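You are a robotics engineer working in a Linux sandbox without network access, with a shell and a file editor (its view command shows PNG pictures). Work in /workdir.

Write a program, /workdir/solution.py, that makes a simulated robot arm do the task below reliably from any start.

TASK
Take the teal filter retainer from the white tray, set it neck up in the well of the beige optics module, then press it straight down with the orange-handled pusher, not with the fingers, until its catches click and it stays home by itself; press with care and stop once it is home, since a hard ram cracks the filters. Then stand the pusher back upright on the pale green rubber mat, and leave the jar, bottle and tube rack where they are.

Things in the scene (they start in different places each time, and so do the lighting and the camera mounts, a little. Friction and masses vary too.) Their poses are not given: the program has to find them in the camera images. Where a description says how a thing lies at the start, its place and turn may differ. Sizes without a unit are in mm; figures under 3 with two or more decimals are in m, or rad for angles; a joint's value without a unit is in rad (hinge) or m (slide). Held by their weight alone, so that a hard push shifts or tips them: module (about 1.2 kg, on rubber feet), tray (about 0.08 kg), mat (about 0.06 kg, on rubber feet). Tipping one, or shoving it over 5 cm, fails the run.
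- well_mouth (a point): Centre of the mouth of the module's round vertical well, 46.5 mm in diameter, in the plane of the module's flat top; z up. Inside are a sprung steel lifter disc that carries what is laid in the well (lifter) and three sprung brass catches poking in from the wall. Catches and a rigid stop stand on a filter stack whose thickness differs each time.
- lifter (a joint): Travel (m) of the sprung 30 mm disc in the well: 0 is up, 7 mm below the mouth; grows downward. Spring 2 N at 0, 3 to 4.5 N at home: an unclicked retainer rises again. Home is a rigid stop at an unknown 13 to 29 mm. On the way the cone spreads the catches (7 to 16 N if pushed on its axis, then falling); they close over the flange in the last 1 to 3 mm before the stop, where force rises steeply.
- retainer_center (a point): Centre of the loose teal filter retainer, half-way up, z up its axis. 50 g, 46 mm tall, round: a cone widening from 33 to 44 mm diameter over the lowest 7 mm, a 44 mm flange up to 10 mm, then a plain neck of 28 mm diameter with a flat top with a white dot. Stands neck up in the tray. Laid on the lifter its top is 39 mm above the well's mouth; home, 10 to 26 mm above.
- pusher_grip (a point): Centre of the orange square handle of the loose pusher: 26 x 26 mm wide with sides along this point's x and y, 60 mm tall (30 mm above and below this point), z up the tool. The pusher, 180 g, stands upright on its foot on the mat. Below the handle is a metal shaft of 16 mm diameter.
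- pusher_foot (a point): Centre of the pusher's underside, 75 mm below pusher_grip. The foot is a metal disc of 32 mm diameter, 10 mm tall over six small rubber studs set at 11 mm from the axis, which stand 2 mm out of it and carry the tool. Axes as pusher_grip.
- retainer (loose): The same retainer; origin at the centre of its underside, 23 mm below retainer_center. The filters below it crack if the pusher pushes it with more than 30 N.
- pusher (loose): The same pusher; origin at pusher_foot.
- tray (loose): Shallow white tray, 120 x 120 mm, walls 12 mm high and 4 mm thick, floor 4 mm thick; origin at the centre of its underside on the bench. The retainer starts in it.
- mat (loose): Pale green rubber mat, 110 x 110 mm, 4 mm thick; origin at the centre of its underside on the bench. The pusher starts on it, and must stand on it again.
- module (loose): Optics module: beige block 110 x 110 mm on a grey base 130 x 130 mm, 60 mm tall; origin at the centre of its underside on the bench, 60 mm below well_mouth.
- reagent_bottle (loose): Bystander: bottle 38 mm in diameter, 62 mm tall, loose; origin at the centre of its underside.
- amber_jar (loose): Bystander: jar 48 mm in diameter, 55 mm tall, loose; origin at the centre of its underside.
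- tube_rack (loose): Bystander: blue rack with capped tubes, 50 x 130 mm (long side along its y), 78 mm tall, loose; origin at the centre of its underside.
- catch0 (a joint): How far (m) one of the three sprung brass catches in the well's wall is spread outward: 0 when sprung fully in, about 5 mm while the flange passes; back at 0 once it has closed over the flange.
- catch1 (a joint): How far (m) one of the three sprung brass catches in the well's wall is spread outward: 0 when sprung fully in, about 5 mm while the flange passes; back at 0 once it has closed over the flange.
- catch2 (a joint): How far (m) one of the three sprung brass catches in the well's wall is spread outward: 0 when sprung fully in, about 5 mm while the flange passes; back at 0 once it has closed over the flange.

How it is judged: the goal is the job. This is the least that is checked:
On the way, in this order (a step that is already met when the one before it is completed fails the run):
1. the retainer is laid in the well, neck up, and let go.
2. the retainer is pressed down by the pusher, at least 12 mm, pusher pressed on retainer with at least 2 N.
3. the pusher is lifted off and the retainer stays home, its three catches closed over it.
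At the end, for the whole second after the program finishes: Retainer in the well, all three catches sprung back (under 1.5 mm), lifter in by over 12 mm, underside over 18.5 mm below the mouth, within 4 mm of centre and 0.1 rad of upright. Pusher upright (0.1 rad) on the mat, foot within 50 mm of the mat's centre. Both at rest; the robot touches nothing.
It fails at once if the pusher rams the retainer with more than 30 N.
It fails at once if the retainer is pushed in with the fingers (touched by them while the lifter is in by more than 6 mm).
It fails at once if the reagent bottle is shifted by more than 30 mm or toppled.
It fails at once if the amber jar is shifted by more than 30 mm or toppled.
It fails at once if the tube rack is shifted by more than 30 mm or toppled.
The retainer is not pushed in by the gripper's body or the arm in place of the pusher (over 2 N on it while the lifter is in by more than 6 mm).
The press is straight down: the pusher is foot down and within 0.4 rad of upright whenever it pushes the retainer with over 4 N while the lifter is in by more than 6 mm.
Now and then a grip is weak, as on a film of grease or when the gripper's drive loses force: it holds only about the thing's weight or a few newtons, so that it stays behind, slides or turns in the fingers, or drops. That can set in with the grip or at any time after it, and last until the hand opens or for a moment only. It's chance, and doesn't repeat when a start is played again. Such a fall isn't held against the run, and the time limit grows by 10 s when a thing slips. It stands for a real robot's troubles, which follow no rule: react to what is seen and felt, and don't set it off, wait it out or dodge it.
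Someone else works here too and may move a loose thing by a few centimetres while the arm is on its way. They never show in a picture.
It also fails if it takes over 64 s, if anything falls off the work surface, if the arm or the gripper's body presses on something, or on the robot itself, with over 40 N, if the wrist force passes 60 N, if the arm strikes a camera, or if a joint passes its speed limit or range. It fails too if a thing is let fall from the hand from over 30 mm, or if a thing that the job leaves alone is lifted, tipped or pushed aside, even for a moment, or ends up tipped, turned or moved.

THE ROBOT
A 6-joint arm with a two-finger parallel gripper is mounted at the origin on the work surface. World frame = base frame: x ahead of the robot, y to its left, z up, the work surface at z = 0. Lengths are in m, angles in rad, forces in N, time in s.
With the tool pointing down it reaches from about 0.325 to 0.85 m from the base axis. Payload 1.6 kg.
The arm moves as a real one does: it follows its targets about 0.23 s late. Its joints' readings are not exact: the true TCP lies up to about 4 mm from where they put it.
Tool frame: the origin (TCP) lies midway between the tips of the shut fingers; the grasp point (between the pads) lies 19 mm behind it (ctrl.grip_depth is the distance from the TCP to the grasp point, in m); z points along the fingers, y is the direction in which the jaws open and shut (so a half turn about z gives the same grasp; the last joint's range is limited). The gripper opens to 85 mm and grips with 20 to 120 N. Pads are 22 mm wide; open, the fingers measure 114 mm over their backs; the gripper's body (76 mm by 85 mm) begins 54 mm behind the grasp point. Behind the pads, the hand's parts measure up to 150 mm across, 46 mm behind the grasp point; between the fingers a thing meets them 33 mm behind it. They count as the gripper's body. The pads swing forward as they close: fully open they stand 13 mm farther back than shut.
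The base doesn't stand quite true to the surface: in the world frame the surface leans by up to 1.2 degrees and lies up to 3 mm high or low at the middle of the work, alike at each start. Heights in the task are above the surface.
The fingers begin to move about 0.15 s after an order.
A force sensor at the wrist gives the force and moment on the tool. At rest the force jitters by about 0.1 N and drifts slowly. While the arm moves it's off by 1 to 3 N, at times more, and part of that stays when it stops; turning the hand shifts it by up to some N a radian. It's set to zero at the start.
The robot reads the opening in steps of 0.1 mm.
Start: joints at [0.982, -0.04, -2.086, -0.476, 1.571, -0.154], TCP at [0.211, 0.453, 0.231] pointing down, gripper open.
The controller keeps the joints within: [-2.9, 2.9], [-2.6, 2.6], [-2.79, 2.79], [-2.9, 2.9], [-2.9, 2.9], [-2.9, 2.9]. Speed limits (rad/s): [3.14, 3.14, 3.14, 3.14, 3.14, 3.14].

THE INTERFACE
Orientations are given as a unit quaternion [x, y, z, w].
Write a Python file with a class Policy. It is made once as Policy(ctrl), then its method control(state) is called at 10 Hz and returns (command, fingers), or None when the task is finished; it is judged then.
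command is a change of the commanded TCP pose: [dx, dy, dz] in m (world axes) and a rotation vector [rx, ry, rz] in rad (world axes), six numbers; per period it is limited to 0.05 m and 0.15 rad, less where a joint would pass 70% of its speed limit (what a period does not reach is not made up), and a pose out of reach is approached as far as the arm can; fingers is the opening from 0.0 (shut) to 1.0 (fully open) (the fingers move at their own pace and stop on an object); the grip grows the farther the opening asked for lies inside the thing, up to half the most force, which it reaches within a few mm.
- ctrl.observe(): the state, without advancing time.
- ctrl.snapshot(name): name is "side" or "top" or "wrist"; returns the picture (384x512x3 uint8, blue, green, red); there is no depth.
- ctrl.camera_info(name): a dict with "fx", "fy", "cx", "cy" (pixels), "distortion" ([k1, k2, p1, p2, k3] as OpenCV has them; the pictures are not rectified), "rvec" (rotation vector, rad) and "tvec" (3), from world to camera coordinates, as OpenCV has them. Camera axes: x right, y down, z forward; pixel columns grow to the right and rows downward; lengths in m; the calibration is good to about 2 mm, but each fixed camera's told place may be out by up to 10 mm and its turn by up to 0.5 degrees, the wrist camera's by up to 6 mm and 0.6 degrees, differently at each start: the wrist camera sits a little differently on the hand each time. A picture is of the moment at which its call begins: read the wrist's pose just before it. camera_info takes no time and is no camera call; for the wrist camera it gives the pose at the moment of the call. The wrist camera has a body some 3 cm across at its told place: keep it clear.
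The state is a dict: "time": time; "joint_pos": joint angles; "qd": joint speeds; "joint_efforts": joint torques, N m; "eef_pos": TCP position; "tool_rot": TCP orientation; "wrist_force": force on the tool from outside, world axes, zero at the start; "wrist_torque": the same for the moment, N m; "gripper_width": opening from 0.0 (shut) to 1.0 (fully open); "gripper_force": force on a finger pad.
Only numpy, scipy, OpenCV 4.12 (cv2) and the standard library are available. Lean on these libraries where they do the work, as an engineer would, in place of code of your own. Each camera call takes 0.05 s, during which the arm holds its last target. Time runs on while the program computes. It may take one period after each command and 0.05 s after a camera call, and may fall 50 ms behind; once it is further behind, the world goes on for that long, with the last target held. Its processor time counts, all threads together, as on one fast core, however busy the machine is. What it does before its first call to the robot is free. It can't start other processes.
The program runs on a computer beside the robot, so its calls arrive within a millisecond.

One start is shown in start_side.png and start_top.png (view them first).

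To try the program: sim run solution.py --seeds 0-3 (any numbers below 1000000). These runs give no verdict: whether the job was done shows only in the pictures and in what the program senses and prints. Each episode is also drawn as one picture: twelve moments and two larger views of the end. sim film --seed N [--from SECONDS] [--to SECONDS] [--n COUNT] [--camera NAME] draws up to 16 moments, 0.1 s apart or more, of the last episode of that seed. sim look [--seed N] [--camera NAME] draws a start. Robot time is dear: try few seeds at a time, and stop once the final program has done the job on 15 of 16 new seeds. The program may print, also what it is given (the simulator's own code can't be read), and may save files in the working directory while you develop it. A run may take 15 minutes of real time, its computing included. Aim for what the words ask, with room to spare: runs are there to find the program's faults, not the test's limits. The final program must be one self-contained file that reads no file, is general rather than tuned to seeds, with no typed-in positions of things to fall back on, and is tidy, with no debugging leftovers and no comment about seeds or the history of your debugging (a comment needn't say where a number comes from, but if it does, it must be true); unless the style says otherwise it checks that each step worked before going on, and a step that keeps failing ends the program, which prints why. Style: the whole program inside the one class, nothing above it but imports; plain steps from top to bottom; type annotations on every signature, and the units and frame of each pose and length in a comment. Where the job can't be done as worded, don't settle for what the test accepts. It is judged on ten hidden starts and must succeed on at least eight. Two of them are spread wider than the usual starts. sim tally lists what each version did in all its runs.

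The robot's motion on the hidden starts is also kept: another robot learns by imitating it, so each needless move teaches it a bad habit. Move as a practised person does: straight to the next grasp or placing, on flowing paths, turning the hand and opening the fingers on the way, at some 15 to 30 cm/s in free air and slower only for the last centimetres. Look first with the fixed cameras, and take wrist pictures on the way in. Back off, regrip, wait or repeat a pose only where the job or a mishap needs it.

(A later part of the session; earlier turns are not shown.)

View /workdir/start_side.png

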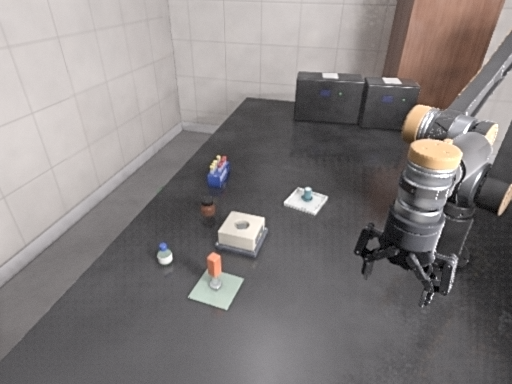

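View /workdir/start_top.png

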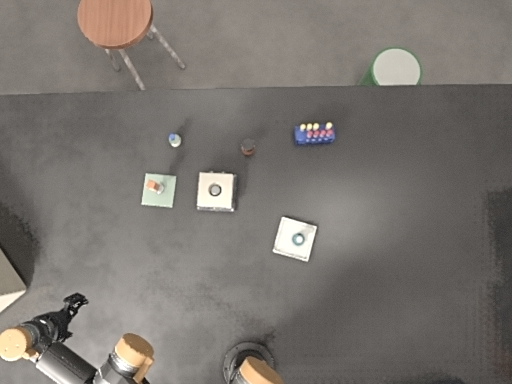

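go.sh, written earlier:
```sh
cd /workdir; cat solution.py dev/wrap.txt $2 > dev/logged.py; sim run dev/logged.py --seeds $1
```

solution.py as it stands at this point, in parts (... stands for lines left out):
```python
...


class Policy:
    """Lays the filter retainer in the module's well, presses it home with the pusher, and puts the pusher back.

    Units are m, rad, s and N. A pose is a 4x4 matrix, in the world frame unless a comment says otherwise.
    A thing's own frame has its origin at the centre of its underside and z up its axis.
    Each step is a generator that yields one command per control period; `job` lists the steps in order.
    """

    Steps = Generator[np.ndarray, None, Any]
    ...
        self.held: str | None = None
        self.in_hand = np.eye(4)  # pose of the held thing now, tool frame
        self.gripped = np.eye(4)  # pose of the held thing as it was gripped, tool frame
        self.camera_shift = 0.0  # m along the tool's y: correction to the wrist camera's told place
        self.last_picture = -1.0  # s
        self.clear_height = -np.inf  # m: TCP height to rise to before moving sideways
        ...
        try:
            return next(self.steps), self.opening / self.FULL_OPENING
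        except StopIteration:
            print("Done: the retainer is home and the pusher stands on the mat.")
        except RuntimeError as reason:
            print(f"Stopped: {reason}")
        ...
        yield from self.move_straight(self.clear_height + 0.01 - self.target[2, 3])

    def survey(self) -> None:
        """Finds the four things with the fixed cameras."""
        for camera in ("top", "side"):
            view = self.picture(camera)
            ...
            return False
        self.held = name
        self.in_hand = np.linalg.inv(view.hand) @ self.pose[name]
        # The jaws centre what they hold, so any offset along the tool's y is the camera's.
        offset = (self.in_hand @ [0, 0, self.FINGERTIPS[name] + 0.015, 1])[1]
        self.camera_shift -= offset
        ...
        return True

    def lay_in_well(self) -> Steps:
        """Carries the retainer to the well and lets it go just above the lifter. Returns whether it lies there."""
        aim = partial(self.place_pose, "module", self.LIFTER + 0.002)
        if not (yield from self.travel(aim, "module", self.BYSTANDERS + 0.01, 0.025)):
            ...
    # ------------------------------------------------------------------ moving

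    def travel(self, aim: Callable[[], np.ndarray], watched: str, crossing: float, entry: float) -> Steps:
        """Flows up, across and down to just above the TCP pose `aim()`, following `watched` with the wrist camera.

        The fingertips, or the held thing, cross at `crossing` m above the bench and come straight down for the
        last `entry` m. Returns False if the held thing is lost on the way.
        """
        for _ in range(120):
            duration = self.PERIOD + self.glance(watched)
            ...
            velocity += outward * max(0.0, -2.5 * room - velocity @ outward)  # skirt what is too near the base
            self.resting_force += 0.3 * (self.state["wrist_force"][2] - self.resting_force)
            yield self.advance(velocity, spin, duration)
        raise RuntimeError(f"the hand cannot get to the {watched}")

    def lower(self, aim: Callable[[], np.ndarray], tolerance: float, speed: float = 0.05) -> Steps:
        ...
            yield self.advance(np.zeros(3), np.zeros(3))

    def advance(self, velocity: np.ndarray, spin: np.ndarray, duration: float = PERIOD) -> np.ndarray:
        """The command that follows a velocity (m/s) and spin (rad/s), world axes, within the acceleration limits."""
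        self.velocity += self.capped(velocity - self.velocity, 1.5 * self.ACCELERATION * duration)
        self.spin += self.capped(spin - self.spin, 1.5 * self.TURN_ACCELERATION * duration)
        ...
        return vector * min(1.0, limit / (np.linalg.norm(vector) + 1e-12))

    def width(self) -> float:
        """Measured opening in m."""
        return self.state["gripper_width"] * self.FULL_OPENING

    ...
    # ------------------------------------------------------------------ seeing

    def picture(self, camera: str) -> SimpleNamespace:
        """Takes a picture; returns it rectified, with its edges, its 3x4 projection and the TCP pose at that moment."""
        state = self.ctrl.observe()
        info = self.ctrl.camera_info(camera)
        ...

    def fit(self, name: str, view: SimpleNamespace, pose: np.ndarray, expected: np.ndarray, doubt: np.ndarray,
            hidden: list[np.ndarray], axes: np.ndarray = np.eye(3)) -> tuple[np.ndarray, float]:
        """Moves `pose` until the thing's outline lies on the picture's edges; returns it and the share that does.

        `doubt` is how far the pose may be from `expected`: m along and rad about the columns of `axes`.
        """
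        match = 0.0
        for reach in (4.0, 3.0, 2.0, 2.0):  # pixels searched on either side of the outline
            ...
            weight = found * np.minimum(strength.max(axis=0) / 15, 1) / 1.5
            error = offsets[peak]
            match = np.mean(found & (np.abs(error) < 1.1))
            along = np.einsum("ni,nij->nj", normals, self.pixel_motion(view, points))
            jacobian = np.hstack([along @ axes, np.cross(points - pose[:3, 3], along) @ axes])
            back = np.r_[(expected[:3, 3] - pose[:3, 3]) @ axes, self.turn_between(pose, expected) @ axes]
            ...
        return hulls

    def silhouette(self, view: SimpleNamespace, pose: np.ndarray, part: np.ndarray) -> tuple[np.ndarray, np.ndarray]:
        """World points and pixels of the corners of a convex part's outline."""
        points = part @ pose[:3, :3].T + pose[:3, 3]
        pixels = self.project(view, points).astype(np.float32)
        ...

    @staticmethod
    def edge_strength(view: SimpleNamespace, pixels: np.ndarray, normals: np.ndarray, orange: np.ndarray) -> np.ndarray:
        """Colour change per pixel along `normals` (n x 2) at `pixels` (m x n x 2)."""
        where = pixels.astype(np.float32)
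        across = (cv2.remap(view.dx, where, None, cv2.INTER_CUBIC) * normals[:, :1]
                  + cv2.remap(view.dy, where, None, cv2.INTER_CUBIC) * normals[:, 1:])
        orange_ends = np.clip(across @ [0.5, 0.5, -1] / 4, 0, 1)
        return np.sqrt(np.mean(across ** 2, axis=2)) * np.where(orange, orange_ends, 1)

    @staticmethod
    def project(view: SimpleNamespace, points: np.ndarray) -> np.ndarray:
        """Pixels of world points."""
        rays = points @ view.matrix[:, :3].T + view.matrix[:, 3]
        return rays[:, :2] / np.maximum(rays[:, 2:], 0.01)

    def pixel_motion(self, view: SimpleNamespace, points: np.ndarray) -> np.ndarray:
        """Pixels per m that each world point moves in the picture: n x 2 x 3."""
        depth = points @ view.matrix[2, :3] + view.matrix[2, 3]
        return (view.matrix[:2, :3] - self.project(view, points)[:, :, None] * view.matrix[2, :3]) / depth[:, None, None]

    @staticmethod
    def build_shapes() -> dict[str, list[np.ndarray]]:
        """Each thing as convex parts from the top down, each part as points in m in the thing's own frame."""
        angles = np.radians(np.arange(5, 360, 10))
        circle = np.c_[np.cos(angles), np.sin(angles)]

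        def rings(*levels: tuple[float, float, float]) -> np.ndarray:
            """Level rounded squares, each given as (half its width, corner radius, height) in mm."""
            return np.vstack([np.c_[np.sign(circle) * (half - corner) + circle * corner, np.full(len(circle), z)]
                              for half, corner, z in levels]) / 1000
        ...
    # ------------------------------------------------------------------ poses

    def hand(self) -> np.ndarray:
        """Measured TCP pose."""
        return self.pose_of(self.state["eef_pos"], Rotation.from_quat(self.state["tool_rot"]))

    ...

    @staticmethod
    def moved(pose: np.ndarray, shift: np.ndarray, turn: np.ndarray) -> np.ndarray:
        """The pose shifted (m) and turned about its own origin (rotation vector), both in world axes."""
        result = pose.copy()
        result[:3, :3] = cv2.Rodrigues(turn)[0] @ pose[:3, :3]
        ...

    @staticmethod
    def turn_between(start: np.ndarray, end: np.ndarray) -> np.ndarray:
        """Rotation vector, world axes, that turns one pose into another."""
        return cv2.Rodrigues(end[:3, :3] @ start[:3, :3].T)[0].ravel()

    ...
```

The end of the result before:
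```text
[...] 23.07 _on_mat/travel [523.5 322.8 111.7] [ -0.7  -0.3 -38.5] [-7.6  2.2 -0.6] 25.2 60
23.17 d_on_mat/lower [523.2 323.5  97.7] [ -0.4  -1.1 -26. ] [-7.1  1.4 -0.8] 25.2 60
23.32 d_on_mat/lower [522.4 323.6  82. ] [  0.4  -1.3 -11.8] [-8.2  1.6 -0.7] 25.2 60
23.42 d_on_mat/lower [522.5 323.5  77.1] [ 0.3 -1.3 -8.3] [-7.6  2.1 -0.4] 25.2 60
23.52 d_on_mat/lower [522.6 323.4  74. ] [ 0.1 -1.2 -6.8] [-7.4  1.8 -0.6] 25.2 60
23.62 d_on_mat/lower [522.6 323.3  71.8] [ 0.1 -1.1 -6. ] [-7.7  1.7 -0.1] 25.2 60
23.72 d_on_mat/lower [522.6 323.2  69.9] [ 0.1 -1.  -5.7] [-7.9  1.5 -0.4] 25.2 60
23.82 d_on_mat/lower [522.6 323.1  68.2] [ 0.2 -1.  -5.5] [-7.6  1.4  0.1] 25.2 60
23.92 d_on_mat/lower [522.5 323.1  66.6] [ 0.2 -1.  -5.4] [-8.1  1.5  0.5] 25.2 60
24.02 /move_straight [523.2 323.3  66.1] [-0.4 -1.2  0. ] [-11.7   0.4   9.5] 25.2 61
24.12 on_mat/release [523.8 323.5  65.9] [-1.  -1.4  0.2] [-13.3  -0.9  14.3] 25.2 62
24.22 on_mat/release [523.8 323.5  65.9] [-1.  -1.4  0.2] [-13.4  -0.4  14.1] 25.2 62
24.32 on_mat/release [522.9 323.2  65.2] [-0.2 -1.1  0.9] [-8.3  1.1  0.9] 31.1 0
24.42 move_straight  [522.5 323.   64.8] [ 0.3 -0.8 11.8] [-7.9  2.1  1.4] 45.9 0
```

```bash
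cd /workdir; cat > solution.py <<'E'
from collections.abc import Callable, Generator
from functools import partial
from types import SimpleNamespace
from typing import Any

import cv2
import numpy as np
from scipy.spatial.transform import Rotation


class Policy:
    """Lays the filter retainer in the module's well, presses it home with the pusher, and puts the pusher back.

    Units are m, rad, s and N. A pose is a 4x4 matrix, in the world frame unless a comment says otherwise.
    A thing's own frame has its origin at the centre of its underside and z up its axis.
    Each step is a generator that yields one command per control period; `job` lists the steps in order.
    """

    Steps = Generator[np.ndarray, None, Any]

    PERIOD = 0.1  # s between commands
    PICTURE_TIME = 0.05  # s that a camera call takes
    TRIES = 5  # attempts at a step before giving up

    # Heights in m, each in the thing's own frame.
    TOP = {"retainer": 0.046, "pusher": 0.105, "module": 0.060, "mat": 0.004}
    COLOURED = {"retainer": 0.020, "pusher": 0.080, "module": 0.060, "mat": 0.004}  # middle of what shows its colour
    FINGERTIPS = {"retainer": 0.022, "pusher": 0.068}  # where the TCP goes when the thing stands
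    PINCH = {"retainer": 0.031, "pusher": 0.070}  # where the pads cross its axis when it lies on its side
    LIFTER = 0.053  # module: top of the unloaded lifter
    NECK = LIFTER + TOP["retainer"]  # module: top of the retainer lying on the lifter
    BYSTANDERS = 0.078  # m above the bench: the tallest of them
    # A thing lying on its side: height (m) of its origin above its support, and angle (rad) of its axis from vertical.
    LYING = {"retainer": (0.0236, 1.79), "pusher": (0.0164, 1.60)}

    # Finger openings in m.
    FULL_OPENING = 0.085
    OPEN = 0.060
    SHUT = 0.012

    SPEED = 0.28  # m/s in free air
    ACCELERATION = 0.7  # m/s^2
    TURN_SPEED = 1.0  # rad/s
    TURN_ACCELERATION = 3.0  # rad/s^2
    REACH = (0.34, 0.85)  # m from the base axis

    # Pressing forces in N.
    CATCHES_FELT = 2.5
    HOME_AFTER_CLICK = 11.0
    HOME_WITHOUT_CLICK = 21.0

    def __init__(self, ctrl: Any) -> None:
        self.ctrl = ctrl
        self.shapes = self.build_shapes()
        self.rectifiers: dict[str, tuple[np.ndarray, np.ndarray]] = {}
        self.state = ctrl.observe()

        self.target = self.hand()  # commanded TCP pose
        self.velocity = np.zeros(3)  # m/s of the commanded TCP, world axes
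        self.spin = np.zeros(3)  # rad/s of the commanded TCP, world axes
        self.opening = self.FULL_OPENING  # m, commanded
        self.clear_height = -np.inf  # m, world z of the TCP: rise to here before moving sideways
        self.resting_force = 0.0  # N along the world's z that the wrist sensor reads in free air

        self.pose: dict[str, np.ndarray] = {}  # latest pose of each thing
        self.seen: dict[str, float] = {}  # s: when the wrist camera last saw each thing
        self.astray: set[str] = set()  # things that are not where they should be
        self.last_picture = -1.0  # s
        self.camera_shift = 0.0  # m along the tool's y: correction to the wrist camera's told place

        self.held: str | None = None
        self.in_hand = np.eye(4)  # pose of the held thing, tool frame
        self.carrying = np.eye(3)  # orientation of the hand, world frame, in which the held thing is upright
        self.badly_held = False

        self.laid = False  # the retainer is in the well
        self.home = False  # the catches hold it down
        self.steps = self.job()

    def control(self, state: dict) -> tuple[np.ndarray, float] | None:
        self.state = state
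        try:
            return next(self.steps), self.opening / self.FULL_OPENING
        except StopIteration:
            print("Done: the retainer is home and the pusher stands on the mat.")
        except RuntimeError as reason:
            print(f"Stopped: {reason}.")
        return None

    # ------------------------------------------------------------------ the job

    def job(self) -> Steps:
        self.survey()
        yield from self.attempt("retainer", self.lay_in_well, self.is_laid, "the retainer will not lie in the well")
        yield from self.attempt("pusher", self.press_home, self.is_home, "the retainer will not stay home")
        yield from self.attempt("pusher", self.stand_on_mat, self.is_parked, "the pusher will not stand on the mat")

    def survey(self) -> None:
        """Finds the four things with the fixed cameras."""
        for camera in ("top", "side"):
            view = self.picture(camera)
            for name in self.TOP:
                if name not in self.pose:
                    spot = self.find_colour(name, view, np.array([0, 0, self.COLOURED[name]]), self.REACH[1])
                    if spot is not None:
                        self.pose[name] = self.pose_of([spot[0], spot[1], 0], Rotation.identity())
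                        self.locate(name, view, 0.02)
            if len(self.pose) == len(self.TOP):
                return
        raise RuntimeError(f"the fixed cameras do not show the {', '.join(self.TOP.keys() - self.pose.keys())}")

    def attempt(self, name: str, step: Callable[[], Steps], is_done: Callable[[], bool], failure: str) -> Steps:
        """Takes a thing in hand and does a step with it, again if need be, until the step's check holds."""
        for _ in range(self.TRIES):
            if self.held != name:
                yield from self.pick_up(name)
            if self.held == name:
                yield from step()
            if name in self.astray:
                yield from self.search(name)
            if is_done():
                return
        raise RuntimeError(failure)

    def pick_up(self, name: str) -> Steps:
        self.opening = self.OPEN
        aim = partial(self.grasp_pose, name)
        yield from self.travel(aim, name, self.TOP["pusher"] + 0.035, 0.05)
        yield from self.lower(aim, name, 0.007)
        yield from self.grip(name)

    def lay_in_well(self) -> Steps:
        """Carries the retainer to the well and lets it go just above the lifter."""
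        aim = partial(self.place_pose, "module", self.LIFTER + 0.002)
        yield from self.travel(aim, "module", self.BYSTANDERS + 0.01, 0.025)
        if self.held:
            yield from self.lower(aim, "module", 0.002)
        if self.held:
            yield from self.release(self.OPEN)
            self.laid = self.retainer_height(self.picture("wrist")) is not None
            if not self.laid:
                self.astray.add("retainer")

    def is_laid(self) -> bool:
        return self.laid

    def press_home(self) -> Steps:
        """Presses the retainer down with the pusher, and looks on the way back whether it stays down."""
        aim = partial(self.place_pose, "module", self.NECK + 0.003)
        yield from self.travel(aim, "module", self.NECK + 0.016, 0.012, self.should_turn_back)
        if self.held and self.should_turn_back():
            yield from self.stand_on_mat()
        if self.held:
            yield from self.lower(aim, "module", 0.004)
        if not self.held:
            return
        clicked = yield from self.press()

        self.check_held(self.picture("wrist"))
        pressed = (self.hand() @ self.in_hand)[2, 3] - self.pose["module"][2, 3]  # m: neck's top, module frame
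        if self.badly_held:
            yield from self.regrip()
        self.home = clicked and pressed < self.NECK - 0.009
        if not self.held:
            return
        self.clear_height = aim()[2, 3]
        self.seen.pop("retainer", None)
        yield from self.travel(self.mat_pose, "mat", self.NECK + 0.012, 0.03, partial(self.seen.__contains__, "retainer"))
        if "retainer" in self.seen:
            neck = self.pose["retainer"][2, 3] + self.TOP["retainer"] - self.pose["module"][2, 3]  # m, module frame
            self.home = neck < min((pressed + self.NECK) / 2, self.NECK - 0.006)

    def is_home(self) -> bool:
        return self.home

    def should_turn_back(self) -> bool:
        """Whether the pusher sits badly in the hand and the mat is the better place to take a new grip."""
        to_mat, to_module = (np.linalg.norm(self.pose[name][:2, 3] - self.target[:2, 3]) for name in ("mat", "module"))
        return self.badly_held and (to_mat < to_module or self.carrying[2, 2] > -0.95)

    def press(self) -> Steps:
        """Pushes straight down until the rigid stop is felt, then eases off. Returns whether the catches clicked."""
        lowest = self.target[2, 3] - 0.06  # m, world z: the longest travel, plus a slide of the handle to the palm
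        peak, clicked = 0.0, False
        met = self.state["eef_pos"][2]  # m, world z of the TCP where the catches are first felt
        while self.target[2, 3] > lowest:
            force, height = self.state["wrist_force"][2] - self.resting_force, self.state["eef_pos"][2]
            peak = max(peak, force)
            if peak < self.CATCHES_FELT:
                met = height
            clicked = clicked or (peak > 5 and force < peak / 2 and met - height > 0.005)
            if force > (self.HOME_AFTER_CLICK if clicked else self.HOME_WITHOUT_CLICK):
                break
            # The arm is stiff and late, so the speed (m/s) falls as the force nears its limit.
            speed = 0.015 if peak < self.CATCHES_FELT else np.clip(0.0006 * (23 - force), 0.0015, 0.007)
            yield self.advance(np.array([0, 0, -speed]))
        for speed in (0.0, 0.012, 0.012):
            yield self.advance(np.array([0, 0, speed]))
        return clicked

    def stand_on_mat(self) -> Steps:
        """Stands the pusher on the middle of the mat, lets go and draws the hand up clear of it."""
        yield from self.travel(self.mat_pose, "mat", self.NECK + 0.012, 0.03)
        if self.held:
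            yield from self.lower(self.mat_pose, "mat", 0.001, 0.025)
        if self.held:
            yield from self.release(self.OPEN)
            yield from self.move_to_height(self.clear_height + 0.01)
            if not self.locate("pusher", self.picture("wrist")):
                self.astray.add("pusher")

    def is_parked(self) -> bool:
        pusher = np.linalg.inv(self.pose["mat"]) @ self.pose["pusher"]  # mat frame
        return not self.held and pusher[2, 2] > np.cos(0.1) and np.linalg.norm(pusher[:3, 3]) < 0.04

    # ------------------------------------------------------------------ gripping

    def grip(self, name: str) -> Steps:
        """Shuts the fingers on a thing, checks that they hold it, and measures how it sits in them."""
        self.opening = self.SHUT
        for _ in range(8):
            yield self.advance(np.zeros(3))
            if self.state["gripper_force"] > 20:
                break
        if self.state["gripper_force"] < 20 or not 0.020 < self.width() < 0.033:
            yield from self.open_fingers(self.OPEN)
            if not self.locate(name, self.picture("wrist")):
                self.astray.add(name)
            return
        view = self.picture("wrist")
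        in_view = self.locate(name, view)
        self.held, self.badly_held, self.carrying = name, False, self.target[:3, :3]
        self.note_grip(np.linalg.inv(view.hand) @ self.pose[name])
        # The jaws centre what they hold, so an offset along the tool's y is the camera's.
        offset = (self.in_hand @ [0, 0, self.FINGERTIPS[name] + 0.015, 1])[1]  # m
        self.in_hand[1, 3] -= offset
        if in_view:
            self.camera_shift -= offset
        self.clear_height = self.target[2, 3] + self.TOP[name] - self.FINGERTIPS[name] + 0.008

    def note_grip(self, in_hand: np.ndarray) -> None:
        """Records the held thing's pose in the tool frame and, if it leans, how to turn the hand to right it."""
        self.in_hand = in_hand
        righting = self.righting(self.carrying @ in_hand[:3, :3])
        if righting.magnitude() > 0.07:
            self.badly_held = True
            self.carrying = righting.as_matrix() @ self.carrying
        if self.carrying[2, 2] > -0.9:  # a hand that leans far stays within reach only if it leans across the arm
            lean = np.arctan2(self.carrying[1, 2], self.carrying[0, 2])
            yaw = np.copysign(np.pi / 2, lean) - lean
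            self.carrying = Rotation.from_euler("z", yaw).as_matrix() @ self.carrying

    def regrip(self) -> Steps:
        """Takes a new grip on the held thing where it stands."""
        name = self.held
        yield from self.release(0.040)
        yield from self.move_to_height(self.grasp_pose(name)[2, 3])
        yield from self.grip(name)

    def release(self, opening: float) -> Steps:
        """Lets the held thing go by opening the fingers to `opening` (m)."""
        name, self.held = self.held, None
        self.pose[name] = self.hand() @ self.in_hand
        self.clear_height = self.pose[name][2, 3] + self.TOP[name] + 0.008
        yield from self.open_fingers(opening)

    def open_fingers(self, opening: float) -> Steps:
        """Opens the fingers to `opening` (m), and waits until they are well on their way."""
        self.opening = opening
        for _ in range(8):
            yield self.advance(np.zeros(3))
            if self.width() > 0.75 * opening:
                break

    def grasp_pose(self, name: str) -> np.ndarray:
        """TCP pose for gripping a thing."""
        thing = self.pose[name]
        bearing = np.arctan2(thing[1, 3], thing[0, 3])
        if thing[2, 2] < 0.7:  # on its side: the hand leans over its top, to share out the turn that rights it
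            axis = np.arctan2(thing[1, 2], thing[0, 2])
            side = 1 if np.cos(axis - bearing) > 0 else -1
            rotation = Rotation.from_euler("xyz", [np.pi, 0.7 * side, axis + np.pi * (side < 0)])
            return self.pose_of(self.point(thing, self.PINCH[name]) + rotation.apply([0, 0, 0.005]), rotation)
        yaw = bearing / 2
        if name == "pusher":  # square to the handle, by the smallest turn
            face = np.arctan2(thing[1, 0], thing[0, 0])
            now = np.clip(np.arctan2(self.target[1, 0], self.target[0, 0]), -1.1, 1.1)
            yaw = face + np.round((now - face) / (np.pi / 2)) * np.pi / 2
        pads = self.point(thing, self.FINGERTIPS[name] + 0.015)
        return self.pose_of(pads - [0, 0, 0.015], Rotation.from_euler("xz", [np.pi, yaw]))

    def place_pose(self, support: str, height: float) -> np.ndarray:
        """TCP pose that has the held thing upright on the axis of `support`, at `height` (m) in that one's frame."""
        position = self.point(self.pose[support], height) - self.carrying @ self.in_hand[:3, 3]
        return self.pose_of(position, Rotation.from_matrix(self.carrying))

    def mat_pose(self) -> np.ndarray:
        """TCP pose that stands the held pusher on the middle of the mat."""
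        return self.place_pose("mat", self.TOP["mat"] - 0.0005)

    def width(self) -> float:
        """Measured opening in m."""
        return self.state["gripper_width"] * self.FULL_OPENING

    # ------------------------------------------------------------------ moving

    def travel(self, aim: Callable[[], np.ndarray], watched: str, crossing: float, entry: float,
               interrupted: Callable[[], bool] = bool) -> Steps:
        """Flows up, across and down to just above the TCP pose `aim()`, following `watched` with the wrist camera.

        The fingertips, or the held thing, cross at `crossing` (m above the bench) and come straight down for the
        last `entry` (m). Ends early if `interrupted()` or if the held thing is lost.
        """
        load = self.held
        for _ in range(120):
            duration = self.PERIOD + self.keep_watch(watched)
            if self.held != load or interrupted():
                return
            goal, here = aim(), self.target[:3, 3]
            across, turn = (goal[:3, 3] - here) * [1, 1, 0], self.turn_between(self.target, goal)
            distance, angle = np.linalg.norm(across), np.linalg.norm(turn)
            funnel = goal[2, 3] + entry  # m, world z of the TCP from which the way is straight down
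            lined_up = distance < 0.007 + 0.2 * np.clip(here[2] - funnel, 0, 0.05) and angle < 0.15
            if lined_up and self.state["time"] - self.seen.get(watched, -np.inf) > 1.5:
                yield from self.search(watched)
                continue
            if lined_up and here[2] - goal[2, 3] < 0.008:
                return

            velocity = self.braking(across, self.SPEED, self.ACCELERATION, duration)
            spin = self.braking(turn, self.TURN_SPEED, self.TURN_ACCELERATION, duration)
            if lined_up:
                self.clear_height = funnel
                velocity += self.braking(np.array([0, 0, goal[2, 3] - here[2]]), 0.2, 0.4, duration)
            else:
                time_to_go = max(np.sqrt(2 * distance / self.ACCELERATION), distance / self.SPEED,
                                 angle / self.TURN_SPEED, self.PERIOD)
                hanging = -(self.carrying @ self.in_hand[:3, 3])[2] if self.held else 0.0  # m below the TCP
                floor = min(self.pose["module"][2, 3] + crossing + hanging, funnel + 0.2 * time_to_go)  # m, world z
                floor = max(floor, funnel, self.clear_height + 0.01)
                climb = self.braking(np.array([0, 0, floor - here[2]]), 0.25, self.ACCELERATION, duration)[2]
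                if here[2] < self.clear_height:
                    velocity, spin = np.zeros(3), np.zeros(3)
                else:
                    self.clear_height = -np.inf
                velocity[2] = max(climb, min(0.0, (funnel - here[2]) / time_to_go))

            radius = np.hypot(here[0], here[1])
            outward = here * [1, 1, 0] / radius
            room = radius - min(self.REACH[0], np.hypot(goal[0, 3], goal[1, 3]) - 0.02)  # m
            velocity += outward * max(0.0, -2.5 * room - velocity @ outward)  # skirt what is too near the base
            self.resting_force += 0.25 * (self.state["wrist_force"][2] - self.resting_force)
            yield self.advance(velocity, spin, duration)
        raise RuntimeError(f"the hand cannot get to the {watched}")

    def lower(self, aim: Callable[[], np.ndarray], watched: str, tolerance: float, speed: float = 0.05) -> Steps:
        """Goes down the last bit at `speed` (m/s), until within `tolerance` (m) of the TCP pose `aim()` or touching."""
        for _ in range(20):
            error = self.hand()[:3, 3] - aim()[:3, 3]  # m
            if self.state["wrist_force"][2] - self.resting_force > 4:
                self.velocity = np.array([0, 0, (self.state["eef_pos"][2] - self.target[2, 3]) / self.PERIOD])
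                yield self.advance(self.velocity)
                self.velocity = np.zeros(3)
                return
            if error[2] < tolerance + 0.001 and np.linalg.norm(error[:2]) < 0.003:
                return
            duration = self.PERIOD + (self.keep_watch(watched) if error[2] > 0.012 else 0.0)
            if np.abs(self.state["qd"]).max() < 0.05:  # the arm has settled, so what is left is its own error
                self.target[:2, 3] += 0.3 * (self.state["eef_pos"][:2] - self.target[:2, 3])
            way = aim()[:3, 3] - self.target[:3, 3]
            yield self.advance(np.clip(way / duration, -speed, speed),
                               self.capped(self.turn_between(self.target, aim()) / duration, 0.4), duration)

    def move_to_height(self, height: float) -> Steps:
        """Brakes and moves the TCP straight to `height` (m, world z), and waits until it is about there."""
        for _ in range(30):
            way = np.array([0, 0, height - self.target[2, 3]])
            yield self.advance(self.braking(way, 0.2, self.ACCELERATION, self.PERIOD))
            if abs(self.state["eef_pos"][2] - height) < 0.004 and np.linalg.norm(self.velocity) < 0.01:
                return

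    def advance(self, velocity: np.ndarray, spin: np.ndarray = np.zeros(3), duration: float = PERIOD) -> np.ndarray:
        """The command that follows a velocity (m/s) and spin (rad/s), world axes, within the acceleration limits."""
        self.velocity = self.velocity + self.capped(velocity - self.velocity, 1.5 * self.ACCELERATION * duration)
        self.spin = self.spin + self.capped(spin - self.spin, 1.5 * self.TURN_ACCELERATION * duration)
        shift, turn = self.capped(self.velocity * duration, 0.049), self.capped(self.spin * duration, 0.149)
        self.target = self.moved(self.target, shift, turn)
        return np.r_[shift, turn]

    def braking(self, way: np.ndarray, top_speed: float, deceleration: float, duration: float) -> np.ndarray:
        """The velocity along `way`, for the next `duration` (s), from which even braking stops at its end."""
        step = deceleration * duration / 2
        speed = np.sqrt(2 * deceleration * np.linalg.norm(way) + step ** 2) - step
        return self.capped(way / duration, min(top_speed, speed))

    @staticmethod
    def capped(vector: np.ndarray, limit: float) -> np.ndarray:
        return vector * min(1.0, limit / (np.linalg.norm(vector) + 1e-12))

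    # ------------------------------------------------------------------ keeping track of things

    def keep_watch(self, watched: str) -> float:
        """Checks the grip, and now and then the held thing and `watched` in a picture. Returns the time (s) it took."""
        if self.held and self.width() < 0.019:
            print(f"The {self.held} slipped out of the fingers.")
            self.astray.add(self.held)
            self.held = None
            return 0.0
        if self.held and self.state["gripper_force"] < 20:
            self.badly_held = True
        near = np.linalg.norm(self.pose[watched][:2, 3] - self.state["eef_pos"][:2]) < 0.2
        if self.state["time"] - self.last_picture < 0.24 or not (near or self.held):
            return 0.0
        view = self.picture("wrist")
        if self.held:
            self.check_held(view)
        if self.laid and "retainer" not in self.seen and self.retainer_height(view) is not None:
            self.seen["retainer"] = view.time
        elif near:
            if watched == "pusher":
                self.locate("mat", view)
            self.locate(watched, view)
        return self.PICTURE_TIME

    def check_held(self, view: SimpleNamespace) -> None:
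        """Looks whether the held thing has slid or turned in the fingers, and if so records how it sits now."""
        name = self.held
        hidden = self.hidden_parts(view, name)
        last = self.pose[name] = view.hand @ self.in_hand
        pads = self.point(view.hand, -0.012)
        slid = [self.moved(last, slide * last[:3, 2], np.zeros(3)) for slide in 0.006 * np.array([0, -1, 1, -2, 2, -3, 3])]
        turned = [self.moved(last, Rotation.from_rotvec(turn).apply(last[:3, 3] - pads) + pads - last[:3, 3], turn)
                  for turn in np.outer(np.arange(-0.9, 1, 0.12), view.hand[:3, 1])]
        for guesses in (slid[:1], slid, turned):
            guess = self.best_guess(name, view, guesses, hidden)
            if guess is None:
                continue
            doubt = np.array([0.002, 0.002, 0.002, 0.01, 0.03, 0.01])  # m and rad, tool axes
            pose, match = self.fit(name, view, guess, last if len(guesses) == 1 else guess, doubt, hidden, view.hand[:3, :3])
            unmoved = np.linalg.norm(pose[:3, 3] - last[:3, 3]) < 0.004 and np.linalg.norm(self.turn_between(last, pose)) < 0.07
            if match > 0.65 and unmoved:
                return
            if match > 0.65 and len(guesses) > 1:
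                print(f"The {name} moved in the fingers.")
                self.pose[name], self.badly_held = pose, True
                self.note_grip(np.linalg.inv(view.hand) @ pose)
                return

    def retainer_height(self, view: SimpleNamespace) -> float | None:
        """Height (m, module frame) of the retainer's underside if its top shows on the well's axis, else None."""
        self.locate("module", view)
        module = self.pose["module"]
        hidden = self.hidden_parts(view, "cap")
        guesses = [self.moved(module, height * module[:3, 2], np.zeros(3)) for height in np.arange(0.024, 0.056, 0.004)]
        guess = self.best_guess("cap", view, guesses, hidden, 4)
        if guess is None or len(self.outline("cap", view, guess, hidden, 50)[0]) < 32:
            return None
        on_axis = self.moved(module, (guess[2, 3] - module[2, 3]) * module[:3, 2], np.zeros(3))
        pose, match = self.fit("cap", view, guess, on_axis, np.array([0.001, 0.001, 0.02, 0.003, 0.003, 0.01]), hidden)
        seat = (np.linalg.inv(module) @ pose)[:3, 3]  # m, module frame
        if match < 0.65 or np.hypot(seat[0], seat[1]) > 0.004 or seat[2] > self.LIFTER + 0.005:
            return None
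        self.pose["retainer"] = pose
        return float(seat[2])

    def search(self, name: str) -> Steps:
        """Rises for a view and looks with all cameras for a thing that is out of place, until it shows at rest."""
        if not self.held:
            self.opening = self.OPEN
        yield from self.move_to_height(max(self.target[2, 3], self.pose["module"][2, 3] + 0.16))
        self.clear_height = -np.inf
        self.astray.add(name)
        before = None  # m: where it was in the last picture that showed it
        for _ in range(12):
            for camera, radius in (("wrist", 0.25), ("top", 0.4), ("side", 0.4)):
                view = self.picture(camera)
                if self.locate(name, view, radius):
                    break
            else:
                yield self.advance(np.zeros(3))
                continue
            if before is not None and np.linalg.norm(self.pose[name][:2, 3] - before) < 0.004:
                self.astray.remove(name)
                if name == "retainer":
                    self.laid = self.retainer_height(view) is not None
                return
            before = self.pose[name][:2, 3]
            yield self.advance(np.zeros(3))
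        raise RuntimeError(f"the {name} cannot be found")

    def locate(self, name: str, view: SimpleNamespace, radius: float = 0.09) -> bool:
        """Looks for a thing within `radius` (m) of where it was last seen; updates its pose if it shows."""
        hidden = self.hidden_parts(view, name)
        last = self.pose[name]
        anyhow = name in self.LYING and (name in self.astray or last[2, 2] < 0.98)  # it may have fallen over
        guesses = [] if name in self.astray else [last]
        centre = self.point(last, self.COLOURED[name])
        spot = self.find_colour(name, view, centre * [1, 1, 0] + [0, 0, 0.03] if name in self.astray else centre, radius)
        if spot is not None and (name in self.astray or name not in self.seen or np.linalg.norm(spot - centre) > 0.008):
            guesses += self.resting_poses(name, view, spot, anyhow)
        guess = self.best_guess(name, view, guesses, hidden)
        if guess is None:
            return False

        expected, doubt = guess.copy(), np.array([0.05, 0.05, 0.008, 0.2, 0.2, 0.3])  # m and rad, world axes
        if not anyhow:
            expected[:3, :3] = self.righting(guess[:3, :3]).as_matrix() @ guess[:3, :3]
            expected[2, 3], doubt[2:5] = last[2, 3], (0.003 if name in self.seen else 0.008, 0.02, 0.02)
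        if name == "pusher" and guess[2, 2] > 0.98 and "mat" in self.seen and view.camera == "wrist":
            on_mat = (np.linalg.inv(self.pose["mat"]) @ guess)[:3, 3]  # m, mat frame
            if np.abs(on_mat[:2]).max() < 0.055:
                expected[2, 3], doubt[2] = self.pose["mat"][2, 3] + self.TOP["mat"], 0.0007
        pose, match = self.fit(name, view, guess, expected, doubt, hidden)
        if match < 0.6:
            return False
        if name == "module" and self.laid:
            self.pose["retainer"] = self.moved(self.pose["retainer"], pose[:3, 3] - last[:3, 3], np.zeros(3))
        self.pose[name] = pose
        if view.camera == "wrist":
            self.seen[name] = view.time
        return True

    def resting_poses(self, name: str, view: SimpleNamespace, spot: np.ndarray, anyhow: bool) -> list[np.ndarray]:
        """Poses in which a thing would show its colour at the world point `spot`; with `anyhow`, also lying ones."""
        yaws = [0.0] if name == "retainer" else np.radians(np.arange(0, 90, 10))
        attitudes = [(0.0, Rotation.from_euler("z", yaw)) for yaw in yaws]  # m of the origin above its support, and turn
        supports = [self.pose[name][2, 3]]  # m, world z
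        if anyhow:
            lift, tilt = self.LYING[name]
            attitudes += [(lift, Rotation.from_euler("yz", [tilt, yaw])) for yaw in np.radians(np.arange(0, 360, 12))]
            module = self.pose["module"]
            supports = [module[2, 3] + 0.002]
            if np.linalg.norm(spot[:2] - module[:2, 3]) < 0.13:
                supports += [module[2, 3] + self.TOP["module"]] + [module[2, 3] + self.NECK] * (name == "pusher")
        poses = []
        for support in supports:
            for lift, rotation in attitudes:
                arm = rotation.apply([0, 0, self.COLOURED[name]])  # m from the origin to the colour, world axes
                along_ray = (support + lift + arm[2] - view.eye[2]) / (spot[2] - view.eye[2])
                poses.append(self.pose_of(view.eye + along_ray * (spot - view.eye) - arm, rotation))
        return poses

    # ------------------------------------------------------------------ seeing

    def picture(self, camera: str) -> SimpleNamespace:
        """Takes a picture; returns it rectified, with its edges, its 3x4 projection and the TCP pose at that moment."""
        state = self.ctrl.observe()
        info = self.ctrl.camera_info(camera)
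        image = self.ctrl.snapshot(camera)
        hand = self.pose_of(state["eef_pos"], Rotation.from_quat(state["tool_rot"]))
        lens = np.array([[info["fx"], 0, info["cx"]], [0, info["fy"], info["cy"]], [0, 0, 1]])
        if camera not in self.rectifiers:
            self.rectifiers[camera] = cv2.initUndistortRectifyMap(
                lens, np.asarray(info["distortion"]), None, lens, image.shape[1::-1], cv2.CV_16SC2)
        image = cv2.remap(image, *self.rectifiers[camera], cv2.INTER_LINEAR, borderMode=cv2.BORDER_REPLICATE)
        image = image.astype(np.float32)
        mount = np.linalg.inv(self.pose_of(info["tvec"], Rotation.from_rotvec(info["rvec"])))  # pose of the camera
        if camera == "wrist":
            mount[:3, 3] += self.camera_shift * hand[:3, 1]
            self.last_picture = state["time"]
        grey = np.median(image[::8, ::8].reshape(-1, 3), axis=0) + 1  # the bench, which fills most of the picture
        smooth = cv2.GaussianBlur(image, (0, 0), 0.8)
        return SimpleNamespace(
            camera=camera, time=state["time"], hand=hand, width=state["gripper_width"] * self.FULL_OPENING,
            image=image, white_balance=grey.mean() / grey, eye=mount[:3, 3], matrix=lens @ np.linalg.inv(mount)[:3],
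            dx=cv2.Sobel(smooth, -1, 1, 0, scale=1 / 8), dy=cv2.Sobel(smooth, -1, 0, 1, scale=1 / 8))

    def find_colour(self, name: str, view: SimpleNamespace, centre: np.ndarray, radius: float) -> np.ndarray | None:
        """The world point, level with `centre` and within `radius` (m) of it, that looks most like the thing."""
        cell = 0.003  # m per pixel of the plan view
        steps = cell * np.arange(-int((radius + 0.06) / cell), int((radius + 0.06) / cell) + 1)
        xs, ys = centre[0] + steps, centre[1] + steps
        xs = xs[xs > 0.2]
        if len(xs) < 36:
            return None
        plan_to_world = np.array([[cell, 0, xs[0]], [0, cell, ys[0]], [0, 0, centre[2]], [0, 0, 1]])
        plan = cv2.warpPerspective(view.image, view.matrix @ plan_to_world, (len(xs), len(ys)),
                                   flags=cv2.INTER_LINEAR | cv2.WARP_INVERSE_MAP)
        blue, green, red = cv2.split(cv2.GaussianBlur(plan, (0, 0), 1.0) * view.white_balance)
        teal = cv2.GaussianBlur(np.maximum(np.minimum(green, blue) - red - np.abs(blue - green), 0), (0, 0), 0.012 / cell)
        if name == "retainer":
            score = teal / 4
        elif name == "pusher":
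            orange = np.clip(np.minimum(red - green, 2 * (green - blue)) - np.maximum(green - blue - (red - green), 0), 0, 50)
            score = cv2.GaussianBlur(orange, (0, 0), 0.01 / cell) / 12
        elif name == "mat":
            score = cv2.GaussianBlur(np.clip(green - np.maximum(red, blue), 0, 8), (0, 0), 0.035 / cell) / 2
        else:  # a bright beige face with a dark ring in its middle
            ring = np.hypot(*np.mgrid[-17:18, -17:18]) * cell  # m from the well's centre
            template = np.select([ring < 0.014, ring < 0.023], [0.6, 0.0], 1.0).astype(np.float32)
            shape = np.pad(cv2.matchTemplate(green, template, cv2.TM_CCOEFF_NORMED), 17)
            beige = cv2.GaussianBlur(np.clip(np.minimum(red, green) - blue, 0, 12), (0, 0), 0.03 / cell)
            score = 2 * shape + beige / 6 - teal / 10 * (view.camera != "wrist" and not self.laid)
        x, y = np.meshgrid(xs, ys)
        score = score * ((np.hypot(x - centre[0], y - centre[1]) < radius) & (np.hypot(x, y) < self.REACH[1]) & (x > 0.25))
        best = score.argmax()
        return np.array([x.flat[best], y.flat[best], centre[2]]) if score.flat[best] > 1 else None

    def best_guess(self, name: str, view: SimpleNamespace, guesses: list[np.ndarray], hidden: list[np.ndarray],
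                   reach: int = 10) -> np.ndarray | None:
        """Slides each guessed pose's outline by up to `reach` pixels; returns the pose that lies best on the edges."""
        shifts = np.mgrid[-reach:reach + 1:2, -reach:reach + 1:2].reshape(2, -1).T * (1 if view.camera == "wrist" else 0.5)
        best, best_score = None, 0.0
        for guess in guesses:
            points, pixels, normals, orange = self.outline(name, view, guess, hidden, 50)
            if not len(points):
                continue
            strength = self.edge_strength(view, pixels + shifts[:, None], normals, orange)
            score = np.sqrt(np.minimum(strength, 25)).sum(axis=1) / (len(points) + 5)
            if score.max() > best_score:
                motion = self.pixel_motion(view, points.mean(axis=0, keepdims=True))[0]
                best_score = score.max()
                best = self.moved(guess, np.linalg.pinv(motion) @ shifts[score.argmax()], np.zeros(3))
        return best

    def fit(self, name: str, view: SimpleNamespace, pose: np.ndarray, expected: np.ndarray, doubt: np.ndarray,
            hidden: list[np.ndarray], axes: np.ndarray = np.eye(3)) -> tuple[np.ndarray, float]:
        """Moves `pose` until the thing's outline lies on the picture's edges; returns it and the share that does.

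        `doubt` is how far the pose may be from `expected`: m along and rad about the columns of `axes`.
        """
        match = 0.0
        for reach in (4.0, 3.0, 2.0, 2.0):  # pixels searched on either side of the outline
            points, pixels, normals, orange = self.outline(name, view, pose, hidden, 140)
            if not len(points):
                return pose, 0.0
            offsets = np.arange(-reach, reach + 0.1, 0.25)
            strength = self.edge_strength(view, pixels + offsets[:, None, None] * normals, normals, orange)
            peak = np.argmax(strength * np.exp(-0.5 * (offsets[:, None] / (1.5 * reach)) ** 2), axis=0)
            found = (peak > 0) & (peak < len(offsets) - 1) & (strength.max(axis=0) > 3)
            weight = found * np.minimum(strength.max(axis=0) / 15, 1) / 1.5
            error = offsets[peak]
            match = np.mean(found & (np.abs(error) < 1.1))
            along = np.einsum("ni,nij->nj", normals, self.pixel_motion(view, points))
            jacobian = np.hstack([along @ axes, np.cross(points - pose[:3, 3], along) @ axes])
            back = np.r_[(expected[:3, 3] - pose[:3, 3]) @ axes, self.turn_between(pose, expected) @ axes]
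            change = np.zeros(6)
            for _ in range(4):  # reweighted, so that shadows and reflections lose their pull
                robust = weight / np.sqrt(1 + ((error - jacobian @ change) / (0.25 * reach)) ** 2)
                change = np.linalg.lstsq(np.vstack([jacobian * robust[:, None], np.diag(1 / doubt)]),
                                         np.r_[error * robust, back / doubt], rcond=None)[0]
            pose = self.moved(pose, axes @ change[:3], axes @ change[3:])
        return pose, float(match)

    def outline(self, name: str, view: SimpleNamespace, pose: np.ndarray, hidden: list[np.ndarray],
                count: int) -> tuple[np.ndarray, np.ndarray, np.ndarray, np.ndarray]:
        """The visible ones of `count` samples of a thing's outline, or none if too little of it shows.

        Returns their world points, pixels, outward normals in the picture, and whether they edge the orange handle.
        """
        parts = [self.silhouette(view, pose, part) for part in self.shapes[name]]
        spacing = sum(cv2.arcLength(hull, True) for _, hull in parts) / count  # pixels
        covers, samples = list(hidden), []
        for corners, hull in parts:
            sides = np.roll(hull, -1, axis=0) - hull
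            lengths = np.linalg.norm(sides, axis=1) + 1e-9
            ends = np.cumsum(lengths)
            marks = np.arange(0, ends[-1], max(spacing, 1.0))
            side = np.searchsorted(ends, marks)
            share = (1 - (ends[side] - marks) / lengths[side])[:, None]
            points = corners[side] * (1 - share) + np.roll(corners, -1, axis=0)[side] * share
            pixels = self.project(view, points)
            visible = np.all((pixels > 4) & (pixels < np.array(view.image.shape[1::-1]) - 5), axis=1)
            for cover in covers:
                visible &= [cv2.pointPolygonTest(cover, pixel, True) < -1.5 for pixel in pixels.tolist()]
            normals = sides[side][:, ::-1] * [1, -1] / lengths[side, None]
            orange = np.full(len(points), name == "pusher" and not samples)
            samples.append(np.c_[points, pixels, normals, orange][visible])
            if name != "module":  # the module's parts are outlines within one another, not solids
                covers.append(hull)
        kept = np.vstack(samples)
        if len(kept) < (0.2 if name == self.held else 0.33) * min(count, count * spacing):
            kept = kept[:0]
        return kept[:, :3], kept[:, 3:5], kept[:, 5:7], kept[:, 7] > 0

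    def hidden_parts(self, view: SimpleNamespace, name: str) -> list[np.ndarray]:
        """Pixel polygons of what stands between the camera and a thing: the hand, its load, the laid retainer."""
        hulls = []
        if view.camera == "wrist":
            inner = view.width / 2
            # Half the depth, y and z in m, tool frame: a pad and the links behind it, and the palm.
            finger = [(0.012, inner, 0.001), (0.012, inner + 0.012, 0.001), (0.018, inner, -0.06), (0.018, 0.075, -0.06)]
            palm = [(0.036, -0.05, -0.072), (0.036, 0.05, -0.072), (0.036, 0.0, -0.09)]
            for corners, side in ((finger, -1), (finger, 1), (palm, 1)):
                part = np.array([[sign * depth, side * y, z] for sign in (-1, 1) for depth, y, z in corners])
                hulls.append(self.silhouette(view, view.hand, part)[1])
        for other in {self.held, "retainer" if name == "module" and self.laid else None} - {name, None}:
            pose = view.hand @ self.in_hand if other == self.held else self.pose[other]
            hulls += [self.silhouette(view, pose, part)[1] for part in self.shapes[other]]
        return hulls

    def silhouette(self, view: SimpleNamespace, pose: np.ndarray, part: np.ndarray) -> tuple[np.ndarray, np.ndarray]:
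        """World points and pixels of the corners of a convex part's outline."""
        points = part @ pose[:3, :3].T + pose[:3, 3]
        pixels = self.project(view, points).astype(np.float32)
        corners = cv2.convexHull(pixels, returnPoints=False).ravel()
        return points[corners], pixels[corners]

    @staticmethod
    def edge_strength(view: SimpleNamespace, pixels: np.ndarray, normals: np.ndarray, orange: np.ndarray) -> np.ndarray:
        """Colour change per pixel along `normals` (n x 2) at `pixels` (m x n x 2).

        Samples marked `orange` count only where orange gives way to another colour.
        """
        where = pixels.astype(np.float32)
        across = (cv2.remap(view.dx, where, None, cv2.INTER_CUBIC) * normals[:, :1]
                  + cv2.remap(view.dy, where, None, cv2.INTER_CUBIC) * normals[:, 1:])
        orange_ends = np.clip(across @ [0.5, 0.5, -1] / 4, 0, 1)
        return np.sqrt(np.mean(across ** 2, axis=2)) * np.where(orange, orange_ends, 1)

    @staticmethod
    def project(view: SimpleNamespace, points: np.ndarray) -> np.ndarray:
        """Pixels of world points."""
        rays = points @ view.matrix[:, :3].T + view.matrix[:, 3]
        return rays[:, :2] / np.maximum(rays[:, 2:], 0.01)

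    def pixel_motion(self, view: SimpleNamespace, points: np.ndarray) -> np.ndarray:
        """Pixels per m that each world point moves in the picture: n x 2 x 3."""
        depth = points @ view.matrix[2, :3] + view.matrix[2, 3]
        return (view.matrix[:2, :3] - self.project(view, points)[:, :, None] * view.matrix[2, :3]) / depth[:, None, None]

    @staticmethod
    def build_shapes() -> dict[str, list[np.ndarray]]:
        """Each thing as convex parts from the top down, each part as points in m in the thing's own frame."""
        angles = np.radians(np.arange(5, 360, 10))
        circle = np.c_[np.cos(angles), np.sin(angles)]

        def rings(*levels: tuple[float, float, float]) -> np.ndarray:
            """Level rounded squares, each given as (half its width, corner radius, height) in mm."""
            return np.vstack([np.c_[np.sign(circle) * (half - corner) + circle * corner, np.full(len(circle), z)]
                              for half, corner, z in levels]) / 1000

        # Sizes are as the edges show in wrist pictures, which is within a bevel of the nominal ones.
        dot = rings((9.6, 9.6, 46))
        return {
            "retainer": [dot,
                         rings((13.75, 13.75, 46), (13.75, 13.75, 10)),  # neck
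                         rings((21.7, 21.7, 10), (21.7, 21.7, 7), (16.3, 16.3, 0))],  # flange and cone
            "cap": [dot, rings((13.75, 13.75, 46))],  # what still shows of the retainer deep in the well
            "pusher": [rings((11.5, 1, 105), (13, 2.5, 103), (13, 2.5, 47), (11.5, 1, 45)),  # handle
                       rings((8, 8, 45), (8, 8, 12)),  # shaft
                       rings((15.8, 15.8, 12), (15.8, 15.8, 2))],  # foot
            "module": [rings((15, 15, 53)), rings((23.8, 23.8, 60)), rings((55.1, 1, 59.5))],  # lifter, mouth, top
            "mat": [rings((54.7, 1, 4))],
        }

    # ------------------------------------------------------------------ poses

    def hand(self) -> np.ndarray:
        """Measured TCP pose."""
        return self.pose_of(self.state["eef_pos"], Rotation.from_quat(self.state["tool_rot"]))

    @staticmethod
    def pose_of(position: Any, rotation: Rotation) -> np.ndarray:
        """The pose with this position (m) and orientation."""
        pose = np.eye(4)
        pose[:3, :3], pose[:3, 3] = rotation.as_matrix(), position
        return pose

    @staticmethod
    def point(pose: np.ndarray, height: float) -> np.ndarray:
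        """The world point `height` (m) along a pose's z axis."""
        return pose[:3, 3] + height * pose[:3, 2]

    @staticmethod
    def moved(pose: np.ndarray, shift: np.ndarray, turn: np.ndarray) -> np.ndarray:
        """The pose shifted (m) and turned about its own origin (rotation vector), both in world axes."""
        result = pose.copy()
        result[:3, :3] = cv2.Rodrigues(turn)[0] @ pose[:3, :3]
        result[:3, 3] += shift
        return result

    @staticmethod
    def turn_between(start: np.ndarray, end: np.ndarray) -> np.ndarray:
        """Rotation vector, world axes, that turns one pose into another."""
        return cv2.Rodrigues(end[:3, :3] @ start[:3, :3].T)[0].ravel()

    @staticmethod
    def righting(orientation: np.ndarray) -> Rotation:
        """The smallest turn, world axes, that stands a thing with this 3x3 orientation upright."""
        return Rotation.align_vectors([0, 0, 1], orientation[:, 2])[0]
E
time bash dev/go.sh 1-4
```

```text
seed 1: ran (22.01 s, 0.06 s of it while the program computed)
  peaks (forces smoothed over 0.04 s; joint_speed as a share of its limit): {'wrist_N': 17.01, 'joint_speed': 0.22}
  printed:
    /workdir/dev/r2.pkl
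    Done: the retainer is home and the pusher stands on the mat.
     | 0.0 attempt/pick_up/travel lower grip travel lower open_fingers move_to_height search travel lower grip travel lower press travel travel lower open_fingers move_to_height | 20.7 
seed 2: ran (21.65 s, 0.05 s of it while the program computed)
  peaks (forces smoothed over 0.04 s; joint_speed as a share of its limit): {'wrist_N': 17.81, 'joint_speed': 0.22}; upsets: ['module was moved 19 mm at 5.6 s']
  printed:
    /workdir/dev/r3.pkl
    Done: the retainer is home and the pusher stands on the mat.
     | 0.0 attempt/pick_up/travel lower grip travel lower open_fingers move_to_height search travel lower grip travel lower press travel travel lower open_fingers move_to_height | 20.3 
seed 3: ran (15.0 s, 0.05 s of it while the program computed)
  peaks (forces smoothed over 0.04 s; joint_speed as a share of its limit): {'wrist_N': 3.61, 'joint_speed': 0.23}; upsets: ['module was moved 25 mm at 1.5 s']
  printed:
    Traceback (most recent call last):
      File "/workdir/dev/logged.py", line 807, in control
        try: r = _Base.control(s, state)
                 ~~~~~~~~~~~~~^^^^^^^^^^
      File "/workdir/dev/logged.py", line 83, in control
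        return next(self.steps), self.opening / self.FULL_OPENING
               ~~~~^^^^^^^^^^^^
      File "/workdir/dev/logged.py", line 95, in job
        yield from self.attempt("pusher", self.press_home, self.is_home, "the retainer will not stay home")
      File "/workdir/dev/logged.py", line 116, in attempt
        yield from self.pick_up(name)
      File "/workdir/dev/logged.py", line 128, in pick_up
        yield from self.travel(aim, name, self.TOP["pusher"] + 0.035, 0.05)
      File "/workdir/dev/logged.py", line 316, in travel
        duration = self.PERIOD + self.keep_watch(watched)
                                 ~~~~~~~~~~~~~~~^^^^^^^^^
      File "/workdir/dev/logged.py", line 421, in keep_watch
        self.locate("mat", view)
        ~~~~~~~~~~~^^^^^^^^^^^^^
      File "/workdir/dev/logged.py", line 501, in locate
        guess = self.best_guess(name, view, guesses, hidden)
      File "/workdir/dev/logged.py", line 605, in best_guess
        points, pixels, normals, orange = self.outline(name, view, guess, hidden, 50)
                                          ~~~~~~~~~~~~^^^^^^^^^^^^^^^^^^^^^^^^^^^^^^^
      File "/workdir/dev/logged.py", line 660, in outline
        share = (1 - (ends[side] - marks) / lengths[side])[:, None]
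                      ~~~~^^^^^^
    IndexError: index 36 is out of bounds for axis 0 with size 36
    /workdir/dev/r4.pkl
    The retainer slipped out of the fingers.
     | 0.0 attempt/pick_up/travel lower grip travel move_to_height search travel lower grip travel move_to_height search travel lower open_fingers move_to_height search travel | 13.7 
seed 4: ran (19.92 s, 0.12 s of it while the program computed)
  peaks (forces smoothed over 0.04 s; joint_speed as a share of its limit): {'wrist_N': 16.82, 'joint_speed': 0.27}
  printed:
    /workdir/dev/r5.pkl
    Done: the retainer is home and the pusher stands on the mat.
     | 0.0 attempt/pick_up/travel lower grip travel lower open_fingers move_to_height search travel lower grip travel lower press travel travel lower open_fingers move_to_height | 18.6 
seed 1 drawn, picture: /workdir/pics/film_10_1.png
seed 2 drawn, picture: /workdir/pics/film_10_2.png
seed 3 drawn, picture: /workdir/pics/film_10_3.png
seed 4 drawn, picture: /workdir/pics/film_10_4.png
4 run

real	1m5.264s
user	0m0.048s
sys	0m0.019s
```

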